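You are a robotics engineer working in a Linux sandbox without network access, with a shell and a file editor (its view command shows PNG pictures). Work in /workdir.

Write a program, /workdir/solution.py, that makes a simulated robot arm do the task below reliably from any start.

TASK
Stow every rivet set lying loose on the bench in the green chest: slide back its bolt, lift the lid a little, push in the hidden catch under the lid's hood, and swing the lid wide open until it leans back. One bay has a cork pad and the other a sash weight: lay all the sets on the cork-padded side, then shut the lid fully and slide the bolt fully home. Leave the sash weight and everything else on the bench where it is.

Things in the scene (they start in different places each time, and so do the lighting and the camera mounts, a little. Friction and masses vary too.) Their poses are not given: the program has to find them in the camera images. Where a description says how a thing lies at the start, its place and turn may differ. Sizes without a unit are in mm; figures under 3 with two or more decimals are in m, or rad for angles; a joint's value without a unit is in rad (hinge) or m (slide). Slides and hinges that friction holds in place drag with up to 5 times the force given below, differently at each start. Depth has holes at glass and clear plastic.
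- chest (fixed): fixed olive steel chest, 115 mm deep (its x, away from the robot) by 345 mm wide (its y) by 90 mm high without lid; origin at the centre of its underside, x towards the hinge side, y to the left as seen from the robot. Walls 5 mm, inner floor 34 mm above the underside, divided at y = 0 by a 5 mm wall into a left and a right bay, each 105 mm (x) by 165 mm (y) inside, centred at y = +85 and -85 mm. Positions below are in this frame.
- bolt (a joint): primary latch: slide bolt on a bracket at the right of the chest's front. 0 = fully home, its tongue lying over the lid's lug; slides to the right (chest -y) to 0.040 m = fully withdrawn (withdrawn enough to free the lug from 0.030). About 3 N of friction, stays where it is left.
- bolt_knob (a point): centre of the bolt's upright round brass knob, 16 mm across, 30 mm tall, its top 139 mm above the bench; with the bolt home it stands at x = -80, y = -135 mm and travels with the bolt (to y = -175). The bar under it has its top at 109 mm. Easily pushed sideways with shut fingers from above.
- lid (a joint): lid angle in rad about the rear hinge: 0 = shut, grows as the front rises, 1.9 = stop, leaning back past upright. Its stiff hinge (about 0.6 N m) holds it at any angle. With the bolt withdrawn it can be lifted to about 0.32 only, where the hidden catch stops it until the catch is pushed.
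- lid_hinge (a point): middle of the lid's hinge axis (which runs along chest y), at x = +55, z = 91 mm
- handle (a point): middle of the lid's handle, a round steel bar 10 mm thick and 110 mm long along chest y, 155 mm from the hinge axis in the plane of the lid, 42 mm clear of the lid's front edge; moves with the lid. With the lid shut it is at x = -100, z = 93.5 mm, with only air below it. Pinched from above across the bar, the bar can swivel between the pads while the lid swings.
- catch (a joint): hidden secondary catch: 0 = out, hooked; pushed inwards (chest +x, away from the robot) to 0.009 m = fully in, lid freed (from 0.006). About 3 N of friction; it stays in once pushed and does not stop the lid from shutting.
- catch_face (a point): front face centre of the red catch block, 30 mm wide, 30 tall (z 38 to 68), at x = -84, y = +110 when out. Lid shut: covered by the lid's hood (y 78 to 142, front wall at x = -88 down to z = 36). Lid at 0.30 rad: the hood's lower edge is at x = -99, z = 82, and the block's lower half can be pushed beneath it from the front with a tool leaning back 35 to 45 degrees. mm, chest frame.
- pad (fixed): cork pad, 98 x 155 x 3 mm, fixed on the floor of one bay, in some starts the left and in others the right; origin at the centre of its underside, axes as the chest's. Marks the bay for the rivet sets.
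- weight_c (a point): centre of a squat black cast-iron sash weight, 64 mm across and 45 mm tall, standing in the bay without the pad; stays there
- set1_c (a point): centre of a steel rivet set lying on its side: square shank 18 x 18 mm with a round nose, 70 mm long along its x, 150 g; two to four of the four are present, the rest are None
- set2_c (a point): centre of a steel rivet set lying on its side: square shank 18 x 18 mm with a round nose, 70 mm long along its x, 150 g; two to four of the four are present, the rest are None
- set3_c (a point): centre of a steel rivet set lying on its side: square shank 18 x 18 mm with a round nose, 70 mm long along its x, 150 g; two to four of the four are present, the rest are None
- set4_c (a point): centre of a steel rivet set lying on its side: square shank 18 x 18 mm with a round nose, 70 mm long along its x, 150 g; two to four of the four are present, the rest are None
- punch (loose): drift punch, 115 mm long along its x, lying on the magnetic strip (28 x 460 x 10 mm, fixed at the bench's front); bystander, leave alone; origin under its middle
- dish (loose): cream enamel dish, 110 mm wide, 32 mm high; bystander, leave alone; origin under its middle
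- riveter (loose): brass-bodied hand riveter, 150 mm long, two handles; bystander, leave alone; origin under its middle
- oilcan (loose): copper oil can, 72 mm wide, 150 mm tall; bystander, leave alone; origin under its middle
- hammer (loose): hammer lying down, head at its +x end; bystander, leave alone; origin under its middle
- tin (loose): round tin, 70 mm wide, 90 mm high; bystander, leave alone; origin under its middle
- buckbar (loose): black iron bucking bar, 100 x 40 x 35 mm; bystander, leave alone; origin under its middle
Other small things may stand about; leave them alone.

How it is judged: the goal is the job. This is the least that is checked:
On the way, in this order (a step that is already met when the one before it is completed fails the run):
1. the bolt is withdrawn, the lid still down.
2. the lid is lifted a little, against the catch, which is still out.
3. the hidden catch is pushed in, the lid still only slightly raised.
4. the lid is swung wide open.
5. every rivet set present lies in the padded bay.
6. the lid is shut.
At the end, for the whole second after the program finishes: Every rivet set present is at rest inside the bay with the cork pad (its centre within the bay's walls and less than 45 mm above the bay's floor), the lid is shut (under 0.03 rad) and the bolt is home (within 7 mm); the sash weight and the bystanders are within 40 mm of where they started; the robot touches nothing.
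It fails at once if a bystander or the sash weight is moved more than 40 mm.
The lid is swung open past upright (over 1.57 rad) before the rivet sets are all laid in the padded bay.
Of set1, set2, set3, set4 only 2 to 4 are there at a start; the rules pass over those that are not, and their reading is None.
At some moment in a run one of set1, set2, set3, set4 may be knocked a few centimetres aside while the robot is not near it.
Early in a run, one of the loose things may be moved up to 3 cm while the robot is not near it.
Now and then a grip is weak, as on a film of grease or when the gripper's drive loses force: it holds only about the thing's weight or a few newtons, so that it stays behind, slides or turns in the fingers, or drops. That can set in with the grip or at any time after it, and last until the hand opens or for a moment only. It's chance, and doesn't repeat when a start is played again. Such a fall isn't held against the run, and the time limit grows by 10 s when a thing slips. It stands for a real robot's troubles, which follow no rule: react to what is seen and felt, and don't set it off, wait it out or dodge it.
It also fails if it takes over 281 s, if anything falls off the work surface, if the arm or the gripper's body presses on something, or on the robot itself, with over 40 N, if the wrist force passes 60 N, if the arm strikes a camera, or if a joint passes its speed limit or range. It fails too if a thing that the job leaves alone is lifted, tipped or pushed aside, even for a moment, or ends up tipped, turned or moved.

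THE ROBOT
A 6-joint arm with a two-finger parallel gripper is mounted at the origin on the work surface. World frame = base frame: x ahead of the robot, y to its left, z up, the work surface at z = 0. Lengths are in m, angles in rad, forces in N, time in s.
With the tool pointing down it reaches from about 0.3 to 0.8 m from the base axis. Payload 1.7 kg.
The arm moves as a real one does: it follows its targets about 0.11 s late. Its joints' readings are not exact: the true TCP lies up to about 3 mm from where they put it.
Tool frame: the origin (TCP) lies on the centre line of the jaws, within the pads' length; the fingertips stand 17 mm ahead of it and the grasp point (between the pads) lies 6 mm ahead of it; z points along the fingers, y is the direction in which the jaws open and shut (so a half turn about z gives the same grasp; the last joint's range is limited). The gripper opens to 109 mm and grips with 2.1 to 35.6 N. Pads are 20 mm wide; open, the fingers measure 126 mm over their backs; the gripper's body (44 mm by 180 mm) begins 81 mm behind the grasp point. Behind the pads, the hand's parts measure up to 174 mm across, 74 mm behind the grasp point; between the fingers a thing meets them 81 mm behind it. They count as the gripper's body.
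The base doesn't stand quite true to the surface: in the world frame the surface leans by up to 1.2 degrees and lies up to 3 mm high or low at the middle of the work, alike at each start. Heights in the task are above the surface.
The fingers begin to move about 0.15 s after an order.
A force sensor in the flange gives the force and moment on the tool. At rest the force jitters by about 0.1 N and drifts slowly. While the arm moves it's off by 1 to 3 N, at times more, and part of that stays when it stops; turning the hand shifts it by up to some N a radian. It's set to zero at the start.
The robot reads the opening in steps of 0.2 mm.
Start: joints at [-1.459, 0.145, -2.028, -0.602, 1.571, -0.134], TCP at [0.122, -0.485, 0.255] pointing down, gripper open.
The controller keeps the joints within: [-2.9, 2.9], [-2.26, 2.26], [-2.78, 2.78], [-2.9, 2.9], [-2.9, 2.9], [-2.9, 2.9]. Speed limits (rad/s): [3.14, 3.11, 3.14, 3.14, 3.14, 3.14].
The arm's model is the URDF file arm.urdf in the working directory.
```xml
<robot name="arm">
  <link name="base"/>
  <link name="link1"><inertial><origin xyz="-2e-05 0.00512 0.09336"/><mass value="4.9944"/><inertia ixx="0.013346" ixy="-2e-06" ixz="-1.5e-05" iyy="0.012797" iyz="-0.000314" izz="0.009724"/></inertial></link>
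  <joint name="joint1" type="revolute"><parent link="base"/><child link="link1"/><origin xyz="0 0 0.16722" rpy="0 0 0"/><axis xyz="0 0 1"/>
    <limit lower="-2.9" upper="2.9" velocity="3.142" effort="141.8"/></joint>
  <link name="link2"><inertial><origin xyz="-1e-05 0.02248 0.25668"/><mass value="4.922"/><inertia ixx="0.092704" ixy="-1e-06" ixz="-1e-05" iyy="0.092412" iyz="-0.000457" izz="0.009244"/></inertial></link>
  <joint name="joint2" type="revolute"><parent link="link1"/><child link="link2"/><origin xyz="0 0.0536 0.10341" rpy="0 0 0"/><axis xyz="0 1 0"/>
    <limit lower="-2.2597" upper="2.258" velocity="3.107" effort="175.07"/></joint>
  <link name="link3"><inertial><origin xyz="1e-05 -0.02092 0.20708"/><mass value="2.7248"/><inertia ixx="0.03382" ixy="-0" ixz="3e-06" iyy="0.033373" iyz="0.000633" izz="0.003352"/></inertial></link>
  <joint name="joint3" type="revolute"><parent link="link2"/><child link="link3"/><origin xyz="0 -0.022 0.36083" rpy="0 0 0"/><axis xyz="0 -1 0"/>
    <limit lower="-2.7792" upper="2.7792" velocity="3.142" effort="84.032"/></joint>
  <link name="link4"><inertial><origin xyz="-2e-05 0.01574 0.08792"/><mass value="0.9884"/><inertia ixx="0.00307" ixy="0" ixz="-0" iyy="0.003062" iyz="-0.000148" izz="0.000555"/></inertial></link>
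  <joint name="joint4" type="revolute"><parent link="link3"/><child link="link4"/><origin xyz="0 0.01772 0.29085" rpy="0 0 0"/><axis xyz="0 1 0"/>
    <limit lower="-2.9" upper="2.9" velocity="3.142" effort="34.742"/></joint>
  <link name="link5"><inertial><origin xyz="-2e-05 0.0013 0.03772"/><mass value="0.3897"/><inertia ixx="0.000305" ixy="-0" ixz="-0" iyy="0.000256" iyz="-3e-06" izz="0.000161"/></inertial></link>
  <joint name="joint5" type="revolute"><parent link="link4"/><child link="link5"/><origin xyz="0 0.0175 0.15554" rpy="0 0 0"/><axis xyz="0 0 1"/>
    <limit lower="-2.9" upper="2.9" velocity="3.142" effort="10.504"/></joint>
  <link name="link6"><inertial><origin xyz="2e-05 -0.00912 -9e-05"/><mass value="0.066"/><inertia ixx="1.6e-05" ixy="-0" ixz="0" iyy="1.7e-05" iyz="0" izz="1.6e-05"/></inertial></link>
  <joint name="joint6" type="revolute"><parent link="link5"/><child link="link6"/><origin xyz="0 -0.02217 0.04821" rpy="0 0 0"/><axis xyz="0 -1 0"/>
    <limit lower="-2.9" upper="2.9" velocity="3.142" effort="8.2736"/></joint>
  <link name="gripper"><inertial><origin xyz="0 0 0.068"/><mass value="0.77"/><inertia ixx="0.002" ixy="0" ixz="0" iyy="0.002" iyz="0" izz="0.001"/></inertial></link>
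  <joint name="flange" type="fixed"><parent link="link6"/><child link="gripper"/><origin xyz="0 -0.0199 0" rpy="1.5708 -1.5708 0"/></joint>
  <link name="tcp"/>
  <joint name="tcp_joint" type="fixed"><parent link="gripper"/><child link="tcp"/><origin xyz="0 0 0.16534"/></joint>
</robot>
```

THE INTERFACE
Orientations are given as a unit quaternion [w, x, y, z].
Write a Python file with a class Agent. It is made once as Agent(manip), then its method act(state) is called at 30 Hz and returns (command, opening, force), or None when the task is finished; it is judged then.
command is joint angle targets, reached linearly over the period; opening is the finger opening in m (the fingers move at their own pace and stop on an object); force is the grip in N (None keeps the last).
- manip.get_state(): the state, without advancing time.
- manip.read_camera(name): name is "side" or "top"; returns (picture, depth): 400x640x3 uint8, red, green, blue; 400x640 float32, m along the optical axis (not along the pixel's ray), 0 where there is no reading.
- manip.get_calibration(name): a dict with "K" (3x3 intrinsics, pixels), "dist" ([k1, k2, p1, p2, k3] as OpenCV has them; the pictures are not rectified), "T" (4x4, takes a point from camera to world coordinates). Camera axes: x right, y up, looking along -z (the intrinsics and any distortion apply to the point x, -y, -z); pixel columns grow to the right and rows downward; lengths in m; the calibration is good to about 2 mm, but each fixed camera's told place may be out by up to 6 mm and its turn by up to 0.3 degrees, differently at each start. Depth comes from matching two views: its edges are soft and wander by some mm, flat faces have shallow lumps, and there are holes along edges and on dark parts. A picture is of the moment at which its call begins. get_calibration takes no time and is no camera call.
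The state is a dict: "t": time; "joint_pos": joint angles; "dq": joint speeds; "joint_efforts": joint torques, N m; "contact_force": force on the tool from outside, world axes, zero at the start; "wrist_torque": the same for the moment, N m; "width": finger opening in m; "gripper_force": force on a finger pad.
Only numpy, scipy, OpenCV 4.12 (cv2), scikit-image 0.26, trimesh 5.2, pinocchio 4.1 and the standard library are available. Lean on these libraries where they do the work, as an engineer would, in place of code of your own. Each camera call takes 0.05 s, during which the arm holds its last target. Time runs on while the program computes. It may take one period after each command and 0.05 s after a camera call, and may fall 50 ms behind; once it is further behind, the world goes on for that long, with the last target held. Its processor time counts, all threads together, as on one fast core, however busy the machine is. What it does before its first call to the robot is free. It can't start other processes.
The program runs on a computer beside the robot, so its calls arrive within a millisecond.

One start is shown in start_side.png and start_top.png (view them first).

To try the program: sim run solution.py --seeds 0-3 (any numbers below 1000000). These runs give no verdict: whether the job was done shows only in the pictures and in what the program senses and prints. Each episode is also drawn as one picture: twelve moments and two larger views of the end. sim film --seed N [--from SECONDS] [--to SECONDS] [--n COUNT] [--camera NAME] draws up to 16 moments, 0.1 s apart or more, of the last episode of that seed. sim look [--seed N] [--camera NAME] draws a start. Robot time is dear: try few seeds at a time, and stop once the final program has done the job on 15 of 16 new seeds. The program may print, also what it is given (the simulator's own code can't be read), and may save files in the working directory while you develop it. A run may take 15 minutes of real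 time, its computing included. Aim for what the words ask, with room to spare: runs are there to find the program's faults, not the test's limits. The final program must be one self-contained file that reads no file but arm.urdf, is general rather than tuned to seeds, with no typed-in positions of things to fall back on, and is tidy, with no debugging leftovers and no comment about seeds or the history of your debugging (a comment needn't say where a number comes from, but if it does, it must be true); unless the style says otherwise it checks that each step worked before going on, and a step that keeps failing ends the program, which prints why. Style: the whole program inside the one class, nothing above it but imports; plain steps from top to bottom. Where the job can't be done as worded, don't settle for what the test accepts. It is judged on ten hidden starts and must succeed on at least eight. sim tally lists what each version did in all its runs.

View /workdir/start_side.png

View /workdir/start_top.png

```bash
cd /workdir; ls -la; cat arm.urdf | head -50; sim --help; sim run --help; sim look --help; sim film --help; nproc
```

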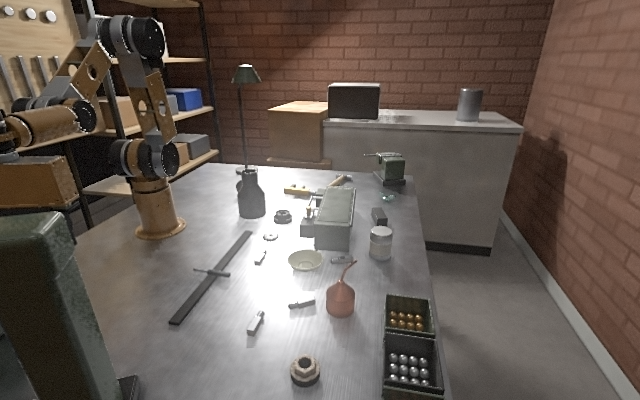

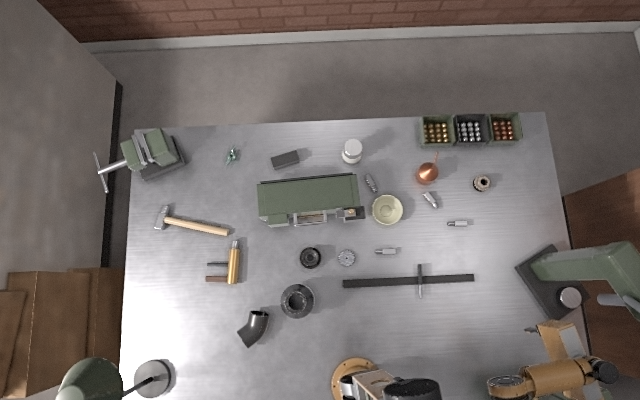

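```text
total 688
drwxr-xr-x  3 agent agent   4096 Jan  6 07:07 .
drwxr-xr-x 23 root  root    4096 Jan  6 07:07 ..
-rw-r--r--  1 agent agent   3046 Jan  1  1970 arm.urdf
drwxr-xr-x  2 agent agent   4096 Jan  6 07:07 pics
-rw-r--r--  1 agent agent 363119 Jan  1  1970 start_side.png
-rw-r--r--  1 agent agent 322995 Jan  1  1970 start_top.png
<robot name="arm">
  <link name="base"/>
  <link name="link1"><inertial><origin xyz="-2e-05 0.00512 0.09336"/><mass value="4.9944"/><inertia ixx="0.013346" ixy="-2e-06" ixz="-1.5e-05" iyy="0.012797" iyz="-0.000314" izz="0.009724"/></inertial></link>
  <joint name="joint1" type="revolute"><parent link="base"/><child link="link1"/><origin xyz="0 0 0.16722" rpy="0 0 0"/><axis xyz="0 0 1"/>
    <limit lower="-2.9" upper="2.9" velocity="3.142" effort="141.8"/></joint>
  <link name="link2"><inertial><origin xyz="-1e-05 0.02248 0.25668"/><mass value="4.922"/><inertia ixx="0.092704" ixy="-1e-06" ixz="-1e-05" iyy="0.092412" iyz="-0.000457" izz="0.009244"/></inertial></link>
  <joint name="joint2" type="revolute"><parent link="link1"/><child link="link2"/><origin xyz="0 0.0536 0.10341" rpy="0 0 0"/><axis xyz="0 1 0"/>
    <limit lower="-2.2597" upper="2.258" velocity="3.107" effort="175.07"/></joint>
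  <link name="link3"><inertial><origin xyz="1e-05 -0.02092 0.20708"/><mass value="2.7248"/><inertia ixx="0.03382" ixy="-0" ixz="3e-06" iyy="0.033373" iyz="0.000633" izz="0.003352"/></inertial></link>
  <joint name="joint3" type="revolute"><parent link="link2"/><child link="link3"/><origin xyz="0 -0.022 0.36083" rpy="0 0 0"/><axis xyz="0 -1 0"/>
    <limit lower="-2.7792" upper="2.7792" velocity="3.142" effort="84.032"/></joint>
  <link name="link4"><inertial><origin xyz="-2e-05 0.01574 0.08792"/><mass value="0.9884"/><inertia ixx="0.00307" ixy="0" ixz="-0" iyy="0.003062" iyz="-0.000148" izz="0.000555"/></inertial></link>
  <joint name="joint4" type="revolute"><parent link="link3"/><child link="link4"/><origin xyz="0 0.01772 0.29085" rpy="0 0 0"/><axis xyz="0 1 0"/>
    <limit lower="-2.9" upper="2.9" velocity="3.142" effort="34.742"/></joint>
  <link name="link5"><inertial><origin xyz="-2e-05 0.0013 0.03772"/><mass value="0.3897"/><inertia ixx="0.000305" ixy="-0" ixz="-0" iyy="0.000256" iyz="-3e-06" izz="0.000161"/></inertial></link>
  <joint name="joint5" type="revolute"><parent link="link4"/><child link="link5"/><origin xyz="0 0.0175 0.15554" rpy="0 0 0"/><axis xyz="0 0 1"/>
    <limit lower="-2.9" upper="2.9" velocity="3.142" effort="10.504"/></joint>
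  <link name="link6"><inertial><origin xyz="2e-05 -0.00912 -9e-05"/><mass value="0.066"/><inertia ixx="1.6e-05" ixy="-0" ixz="0" iyy="1.7e-05" iyz="0" izz="1.6e-05"/></inertial></link>
  <joint name="joint6" type="revolute"><parent link="link5"/><child link="link6"/><origin xyz="0 -0.02217 0.04821" rpy="0 0 0"/><axis xyz="0 -1 0"/>
    <limit lower="-2.9" upper="2.9" velocity="3.142" effort="8.2736"/></joint>
  <link name="gripper"><inertial><origin xyz="0 0 0.068"/><mass value="0.77"/><inertia ixx="0.002" ixy="0" ixz="0" iyy="0.002" iyz="0" izz="0.001"/></inertial></link>
  <joint name="flange" type="fixed"><parent link="link6"/><child link="gripper"/><origin xyz="0 -0.0199 0" rpy="1.5708 -1.5708 0"/></joint>
  <link name="tcp"/>
  <joint name="tcp_joint" type="fixed"><parent link="gripper"/><child link="tcp"/><origin xyz="0 0 0.16534"/></joint>
</robot>usage: sim [-h] {run,look,film,tally} ...

positional arguments:
  {run,look,film,tally}

options:
  -h, --help            show this help message and exit
usage: sim run [-h] [--seeds SEEDS] [--film] program

positional arguments:
  program

options:
  -h, --help     show this help message and exit
  --seeds SEEDS
  --film
usage: sim look [-h] [--seed SEED] [--camera CAMERA]

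options:
  -h, --help       show this help message and exit
  --seed SEED
  --camera CAMERA
usage: sim film [-h] [--seed SEED] [--from START] [--to STOP] [--n N]
                [--camera CAMERA]

options:
  -h, --help       show this help message and exit
  --seed SEED
  --from START
  --to STOP
  --n N
  --camera CAMERA
4
```

```bash
cd /workdir; mkdir -p data; cat > cap.py <<'E'
import numpy as np, pickle, time, os
class Agent:
    def __init__(s, m):
        s.m=m
    def act(s, st):
        d={'st':st}
        for c in('top','side'):
            d[c]=[s.m.read_camera(c) for _ in range(4)]
            d[c+'_cal']=s.m.get_calibration(c)
        n=len(os.listdir('data'))
        pickle.dump(d,open('data/cap_%d.pkl'%time.time_ns(),'wb'))
        print(st, d['top_cal'], d['side_cal'])
        return None
E
time sim run cap.py --seeds 0-7; ls -la data pics; sim tally
```

```text
seed 0: ran (1.7 s)
  peaks (forces smoothed over 0.04 s; joint_speed as a share of its limit): {'wrist_N': 0.01, 'joint_speed': 0.0}
  printed:
    {'t': 0.0, 'joint_pos': array([-1.45899535,  0.14559983, -2.02912136, -0.60192817,  1.57080367,
           -0.13400326]), 'dq': array([ 5.29585517e-04, -2.64098049e-04, -6.11716018e-04,  8.79478459e-04,
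           -4.49530060e-04,  7.95913898e-05]), 'joint_efforts': array([-2.03224800e-01, -1.72566387e+01,  1.30386928e+01, -3.18041626e+00,
           -5.59597163e-03,  1.82504751e-03]), 'contact_force': array([0., 0., 0.]), 'wrist_torque': array([-5.17477183e-05, -7.28106928e-04,  4.40439453e-04]), 'gripper_force': 0.0, 'width': 0.108744} {'K': array([[363.29016526,   0.        , 323.20448532],
           [  0.        , 363.29016526, 205.56909128],
           [  0.        ,   0.        ,   1.        ]]), 'dist': array([-0.02523537,  0.        ,  0.        ,  0.        ,  0.        ]), 'T': array([[ 0.021266  ,  0.9743973 , -0.22382504,  0.3201891 ],
           [-0.99976168,  0.01962098, -0.0095713 ,  0.07253498],
           [-0.00493458,  0.22397524,  0.97458234,  1.30376227],
           [ 0.        ,  0.        ,  0.        ,  1.        ]])} {'K': array([[331.85143715,   0.        , 322.38203984],
           [  0.        , 331.85143715, 204.76665021],
           [  0.        ,   0.        ,   1.        ]]), 'dist': array([0.02392068, 0.        , 0.        , 0.        , 0.        ]), 'T': array([[ 0.98475406, -0.06928496,  0.15955887,  0.78330728],
           [ 0.17393181,  0.40629264, -0.89703624, -0.9492296 ],
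           [-0.00267647,  0.91111244,  0.41214918,  0.573978  ],
           [ 0.        ,  0.        ,  0.        ,  1.        ]])}
seed 1: ran (1.7 s)
  peaks (forces smoothed over 0.04 s; joint_speed as a share of its limit): {'wrist_N': 0.01, 'joint_speed': 0.0}
  printed:
    {'t': 0.0, 'joint_pos': array([-1.4589938 ,  0.14560124, -2.02912351, -0.60192971,  1.5708041 ,
           -0.13399917]), 'dq': array([-7.15195419e-05,  1.59639095e-04, -4.83510671e-04,  1.20507414e-03,
            1.22315769e-03,  8.38047933e-04]), 'joint_efforts': array([-2.02186104e-01, -1.72629197e+01,  1.30410634e+01, -3.17970493e+00,
           -3.03007061e-04,  4.36956908e-03]), 'contact_force': array([0., 0., 0.]), 'wrist_torque': array([0.00843917, 0.00562579, 0.00317997]), 'gripper_force': 0.0, 'width': 0.108744} {'K': array([[363.29016526,   0.        , 323.20448532],
           [  0.        , 363.29016526, 205.56909128],
           [  0.        ,   0.        ,   1.        ]]), 'dist': array([-0.02523537,  0.        ,  0.        ,  0.        ,  0.        ]), 'T': array([[-0.10469221,  0.96757774, -0.22985401,  0.3197002 ],
           [-0.99444383, -0.10440798,  0.01343324,  0.09336949],
           [-0.01100089,  0.22998326,  0.97313241,  1.28582781],
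           [ 0.        ,  0.        ,  0.        ,  1.        ]])} {'K': array([[331.85143715,   0.        , 322.38203984],
           [  0.        , 331.85143715, 204.76665021],
           [  0.        ,   0.        ,   1.        ]]), 'dist': array([0.02392068, 0.        , 0.        , 0.        , 0.        ]), 'T': array([[ 0.97895057, -0.08387619,  0.18606605,  0.7998201 ],
           [ 0.20407332,  0.38823133, -0.89868265, -0.95175854],
           [ 0.0031414 ,  0.91773701,  0.39717618,  0.5699168 ],
           [ 0.        ,  0.        ,  0.        ,  1.        ]])}
seed 2: ran (1.7 s)
  peaks (forces smoothed over 0.04 s; joint_speed as a share of its limit): {'wrist_N': 0.01, 'joint_speed': 0.0}
  printed:
    {'t': 0.0, 'joint_pos': array([-1.45899172,  0.14560129, -2.02912252, -0.60192832,  1.57080242,
           -0.13399793]), 'dq': array([-0.00017992, -0.00038308,  0.00081154,  0.00155488,  0.00080197,
           -0.00055957]), 'joint_efforts': array([-2.03207593e-01, -1.72671418e+01,  1.30385056e+01, -3.18051175e+00,
           -5.16134823e-03, -3.54118664e-03]), 'contact_force': array([0., 0., 0.]), 'wrist_torque': array([-0.00012955,  0.00122603,  0.00092454]), 'gripper_force': 0.0, 'width': 0.108744} {'K': array([[363.29016526,   0.        , 323.20448532],
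           [  0.        , 363.29016526, 205.56909128],
           [  0.        ,   0.        ,   1.        ]]), 'dist': array([-0.02523537,  0.        ,  0.        ,  0.        ,  0.        ]), 'T': array([[ 0.12919871,  0.96569957, -0.22523775,  0.3175098 ],
           [-0.99158632,  0.12398122, -0.03721873,  0.06470105],
           [-0.00801686,  0.22815128,  0.97359269,  1.28680341],
           [ 0.        ,  0.        ,  0.        ,  1.        ]])} {'K': array([[331.85143715,   0.        , 322.38203984],
           [  0.        , 331.85143715, 204.76665021],
           [  0.        ,   0.        ,   1.        ]]), 'dist': array([0.02392068, 0.        , 0.        , 0.        , 0.        ]), 'T': array([[ 0.98108786, -0.10674107,  0.16147122,  0.7847511 ],
           [ 0.19042459,  0.38264317, -0.904059  , -0.9409198 ],
           [ 0.03471437,  0.9177094 ,  0.3957327 ,  0.57800843],
           [ 0.        ,  0.        ,  0.        ,  1.        ]])}
seed 3: ran (1.7 s)
  peaks (forces smoothed over 0.04 s; joint_speed as a share of its limit): {'wrist_N': 0.01, 'joint_speed': 0.0}
  printed:
    {'t': 0.0, 'joint_pos': array([-1.45899322,  0.14560102, -2.02912406, -0.60192849,  1.57080618,
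           -0.13399998]), 'dq': array([-0.00032307,  0.00044072,  0.0003539 ,  0.00172791,  0.00010354,
           -0.00035544]), 'joint_efforts': array([-2.07216538e-01, -1.72742355e+01,  1.30374265e+01, -3.17513801e+00,
           -2.90106960e-03, -7.77787584e-04]), 'contact_force': array([0., 0., 0.]), 'wrist_torque': array([-0.00664369,  0.00104059,  0.00506465]), 'gripper_force': 0.0, 'width': 0.108744} {'K': array([[363.29016526,   0.        , 323.20448532],
           [  0.        , 363.29016526, 205.56909128],
           [  0.        ,   0.        ,   1.        ]]), 'dist': array([-0.02523537,  0.        ,  0.        ,  0.        ,  0.        ]), 'T': array([[ 0.01477962,  0.9824054 , -0.18617518,  0.34613737],
           [-0.99982279,  0.01234891, -0.01420901,  0.06089547],
           [-0.01165995,  0.18635219,  0.98241382,  1.31992304],
           [ 0.        ,  0.        ,  0.        ,  1.        ]])} {'K': array([[331.85143715,   0.        , 322.38203984],
           [  0.        , 331.85143715, 204.76665021],
           [  0.        ,   0.        ,   1.        ]]), 'dist': array([0.02392068, 0.        , 0.        , 0.        , 0.        ]), 'T': array([[ 0.97852601, -0.10339504,  0.1783152 ,  0.80078394],
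           [ 0.20497946,  0.39710807, -0.89458851, -0.93865976],
           [ 0.02168561,  0.91192908,  0.40977443,  0.56701354],
           [ 0.        ,  0.        ,  0.        ,  1.        ]])}
seed 4: ran (1.7 s)
  peaks (forces smoothed over 0.04 s; joint_speed as a share of its limit): {'wrist_N': 0.01, 'joint_speed': 0.0}
  printed:
    {'t': 0.0, 'joint_pos': array([-1.45899344,  0.14560131, -2.02912295, -0.60192725,  1.57080443,
           -0.13400009]), 'dq': array([-9.14432134e-08,  2.12245346e-04,  1.15252763e-05,  8.53246994e-04,
           -1.25936714e-04,  2.86361471e-04]), 'joint_efforts': array([-2.04042926e-01, -1.72708582e+01,  1.30374050e+01, -3.17861227e+00,
           -9.44497073e-03, -2.71200901e-03]), 'contact_force': array([0., 0., 0.]), 'wrist_torque': array([ 0.00117854, -0.00220426,  0.01031486]), 'gripper_force': 0.0, 'width': 0.108744} {'K': array([[363.29016526,   0.        , 323.20448532],
           [  0.        , 363.29016526, 205.56909128],
           [  0.        ,   0.        ,   1.        ]]), 'dist': array([-0.02523537,  0.        ,  0.        ,  0.        ,  0.        ]), 'T': array([[-0.0294861 ,  0.97405977, -0.22436163,  0.33619032],
           [-0.99944511, -0.03220946, -0.00848717,  0.0639853 ],
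           [-0.01549357,  0.22398688,  0.974469  ,  1.30949492],
           [ 0.        ,  0.        ,  0.        ,  1.        ]])} {'K': array([[331.85143715,   0.        , 322.38203984],
           [  0.        , 331.85143715, 204.76665021],
           [  0.        ,   0.        ,   1.        ]]), 'dist': array([0.02392068, 0.        , 0.        , 0.        , 0.        ]), 'T': array([[ 0.98800158, -0.05779509,  0.14322222,  0.77637362],
           [ 0.15425281,  0.41536705, -0.89647994, -0.9402594 ],
           [-0.00767765,  0.90781603,  0.41929836,  0.56792559],
           [ 0.        ,  0.        ,  0.        ,  1.        ]])}
seed 5: ran (1.7 s)
  peaks (forces smoothed over 0.04 s; joint_speed as a share of its limit): {'wrist_N': 0.01, 'joint_speed': 0.0}
  printed:
    {'t': 0.0, 'joint_pos': array([-1.45899311,  0.14559967, -2.02912335, -0.60193085,  1.57080472,
           -0.13400203]), 'dq': array([ 3.31111157e-04,  9.23792227e-04, -1.65010746e-04,  4.65418149e-04,
            5.43166310e-04,  6.59242453e-05]), 'joint_efforts': array([-2.03569140e-01, -1.72796370e+01,  1.30326075e+01, -3.17640459e+00,
           -1.07305418e-02,  2.13907787e-03]), 'contact_force': array([0., 0., 0.]), 'wrist_torque': array([-0.00992693, -0.00349141, -0.00084691]), 'gripper_force': 0.0, 'width': 0.108744} {'K': array([[363.29016526,   0.        , 323.20448532],
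           [  0.        , 363.29016526, 205.56909128],
           [  0.        ,   0.        ,   1.        ]]), 'dist': array([-0.02523537,  0.        ,  0.        ,  0.        ,  0.        ]), 'T': array([[-0.03395036,  0.97585457, -0.21576659,  0.32327566],
           [-0.99937734, -0.03522349, -0.00205675,  0.07214601],
           [-0.00960715,  0.21556241,  0.9764428 ,  1.31714317],
           [ 0.        ,  0.        ,  0.        ,  1.        ]])} {'K': array([[331.85143715,   0.        , 322.38203984],
           [  0.        , 331.85143715, 204.76665021],
           [  0.        ,   0.        ,   1.        ]]), 'dist': array([0.02392068, 0.        , 0.        , 0.        , 0.        ]), 'T': array([[ 0.98050537, -0.07674246,  0.18088619,  0.78961283],
           [ 0.196475  ,  0.395126  , -0.89737006, -0.95236417],
           [-0.00260645,  0.91541578,  0.40250114,  0.58811402],
           [ 0.        ,  0.        ,  0.        ,  1.        ]])}
seed 6: ran (1.7 s)
  peaks (forces smoothed over 0.04 s; joint_speed as a share of its limit): {'wrist_N': 0.01, 'joint_speed': 0.0}
  printed:
    {'t': 0.0, 'joint_pos': array([-1.45899549,  0.14559941, -2.02912341, -0.60192915,  1.57080191,
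           -0.1339982 ]), 'dq': array([-3.75000933e-04,  7.55847212e-04,  3.22808706e-04,  7.84613005e-04,
           -3.21421233e-06,  3.51210815e-04]), 'joint_efforts': array([-2.05532361e-01, -1.72713638e+01,  1.30381887e+01, -3.17412358e+00,
           -5.77285611e-04,  2.05093354e-03]), 'contact_force': array([0., 0., 0.]), 'wrist_torque': array([ 0.00122783, -0.00664326,  0.00458077]), 'gripper_force': 0.0, 'width': 0.108744} {'K': array([[363.29016526,   0.        , 323.20448532],
           [  0.        , 363.29016526, 205.56909128],
           [  0.        ,   0.        ,   1.        ]]), 'dist': array([-0.02523537,  0.        ,  0.        ,  0.        ,  0.        ]), 'T': array([[-0.01489944,  0.96992969, -0.2429288 ,  0.31536595],
           [-0.99988619, -0.01502858,  0.00132169,  0.07733834],
           [-0.00236893,  0.24292085,  0.97004322,  1.28383839],
           [ 0.        ,  0.        ,  0.        ,  1.        ]])} {'K': array([[331.85143715,   0.        , 322.38203984],
           [  0.        , 331.85143715, 204.76665021],
           [  0.        ,   0.        ,   1.        ]]), 'dist': array([0.02392068, 0.        , 0.        , 0.        , 0.        ]), 'T': array([[ 0.98372017, -0.08343637,  0.15916344,  0.78494859],
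           [ 0.17932967,  0.39840416, -0.8995082 , -0.92539017],
           [ 0.01164032,  0.91340708,  0.40688082,  0.56075341],
           [ 0.        ,  0.        ,  0.        ,  1.        ]])}
seed 7: ran (1.7 s)
  peaks (forces smoothed over 0.04 s; joint_speed as a share of its limit): {'wrist_N': 0.01, 'joint_speed': 0.0}
  printed:
    {'t': 0.0, 'joint_pos': array([-1.45899492,  0.14560136, -2.02912374, -0.60193144,  1.57080444,
           -0.13400153]), 'dq': array([-2.51714791e-04,  3.92437240e-05,  3.04699252e-04,  1.31953424e-03,
            9.96035465e-04, -4.22867169e-04]), 'joint_efforts': array([-2.04167299e-01, -1.72659634e+01,  1.30343064e+01, -3.16955562e+00,
           -8.83152176e-03, -6.75208523e-03]), 'contact_force': array([0., 0., 0.]), 'wrist_torque': array([ 0.00782858, -0.00272871, -0.00722816]), 'gripper_force': 0.0, 'width': 0.108744} {'K': array([[363.29016526,   0.        , 323.20448532],
           [  0.        , 363.29016526, 205.56909128],
           [  0.        ,   0.        ,   1.        ]]), 'dist': array([-0.02523537,  0.        ,  0.        ,  0.        ,  0.        ]), 'T': array([[ 9.89873905e-02,  9.65373671e-01, -2.41361084e-01,
             3.04492690e-01],
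           [-9.95088557e-01,  9.59073173e-02, -2.45061078e-02,
             7.25004391e-02],
           [-5.09257246e-04,  2.42601448e-01,  9.70125908e-01,
             1.29399131e+00],
           [ 0.00000000e+00,  0.00000000e+00,  0.00000000e+00,
             1.00000000e+00]])} {'K': array([[331.85143715,   0.        , 322.38203984],
           [  0.        , 331.85143715, 204.76665021],
           [  0.        ,   0.        ,   1.        ]]), 'dist': array([0.02392068, 0.        , 0.        , 0.        , 0.        ]), 'T': array([[ 0.98493514, -0.05522502,  0.16386872,  0.77599901],
           [ 0.17208075,  0.40649364, -0.89730214, -0.95510179],
           [-0.01705806,  0.91198307,  0.40987304,  0.56770531],
           [ 0.        ,  0.        ,  0.        ,  1.        ]])}
8 run
data:
total 112040
drwxr-xr-x 2 agent agent     4096 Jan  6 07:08 .
drwxr-xr-x 4 agent agent     4096 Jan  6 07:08 ..
-rw-r--r-- 1 agent agent 14338169 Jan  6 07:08 cap_1799219305248389917.pkl
-rw-r--r-- 1 agent agent 14338169 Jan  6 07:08 cap_1799219305420219217.pkl
-rw-r--r-- 1 agent agent 14338169 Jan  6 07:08 cap_1799219305431804433.pkl
-rw-r--r-- 1 agent agent 14338169 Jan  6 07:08 cap_1799219305500466247.pkl
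-rw-r--r-- 1 agent agent 14338169 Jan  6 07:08 cap_1799219314826639056.pkl
-rw-r--r-- 1 agent agent 14338169 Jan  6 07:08 cap_1799219315187719612.pkl
-rw-r--r-- 1 agent agent 14338169 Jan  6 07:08 cap_1799219315364801252.pkl
-rw-r--r-- 1 agent agent 14338169 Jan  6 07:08 cap_1799219315452690875.pkl

pics:
total 8
drwxr-xr-x 2 agent agent 4096 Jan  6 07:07 .
drwxr-xr-x 4 agent agent 4096 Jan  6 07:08 ..
version 1, cap.py: 8 runs, on seeds 0-7; peak wrist force 0 N, highest fall 0 mm, largest shift of a thing to be left alone 0 mm
The program as it stands hasn't run.

real	0m19.544s
user	0m0.043s
sys	0m0.004s
```

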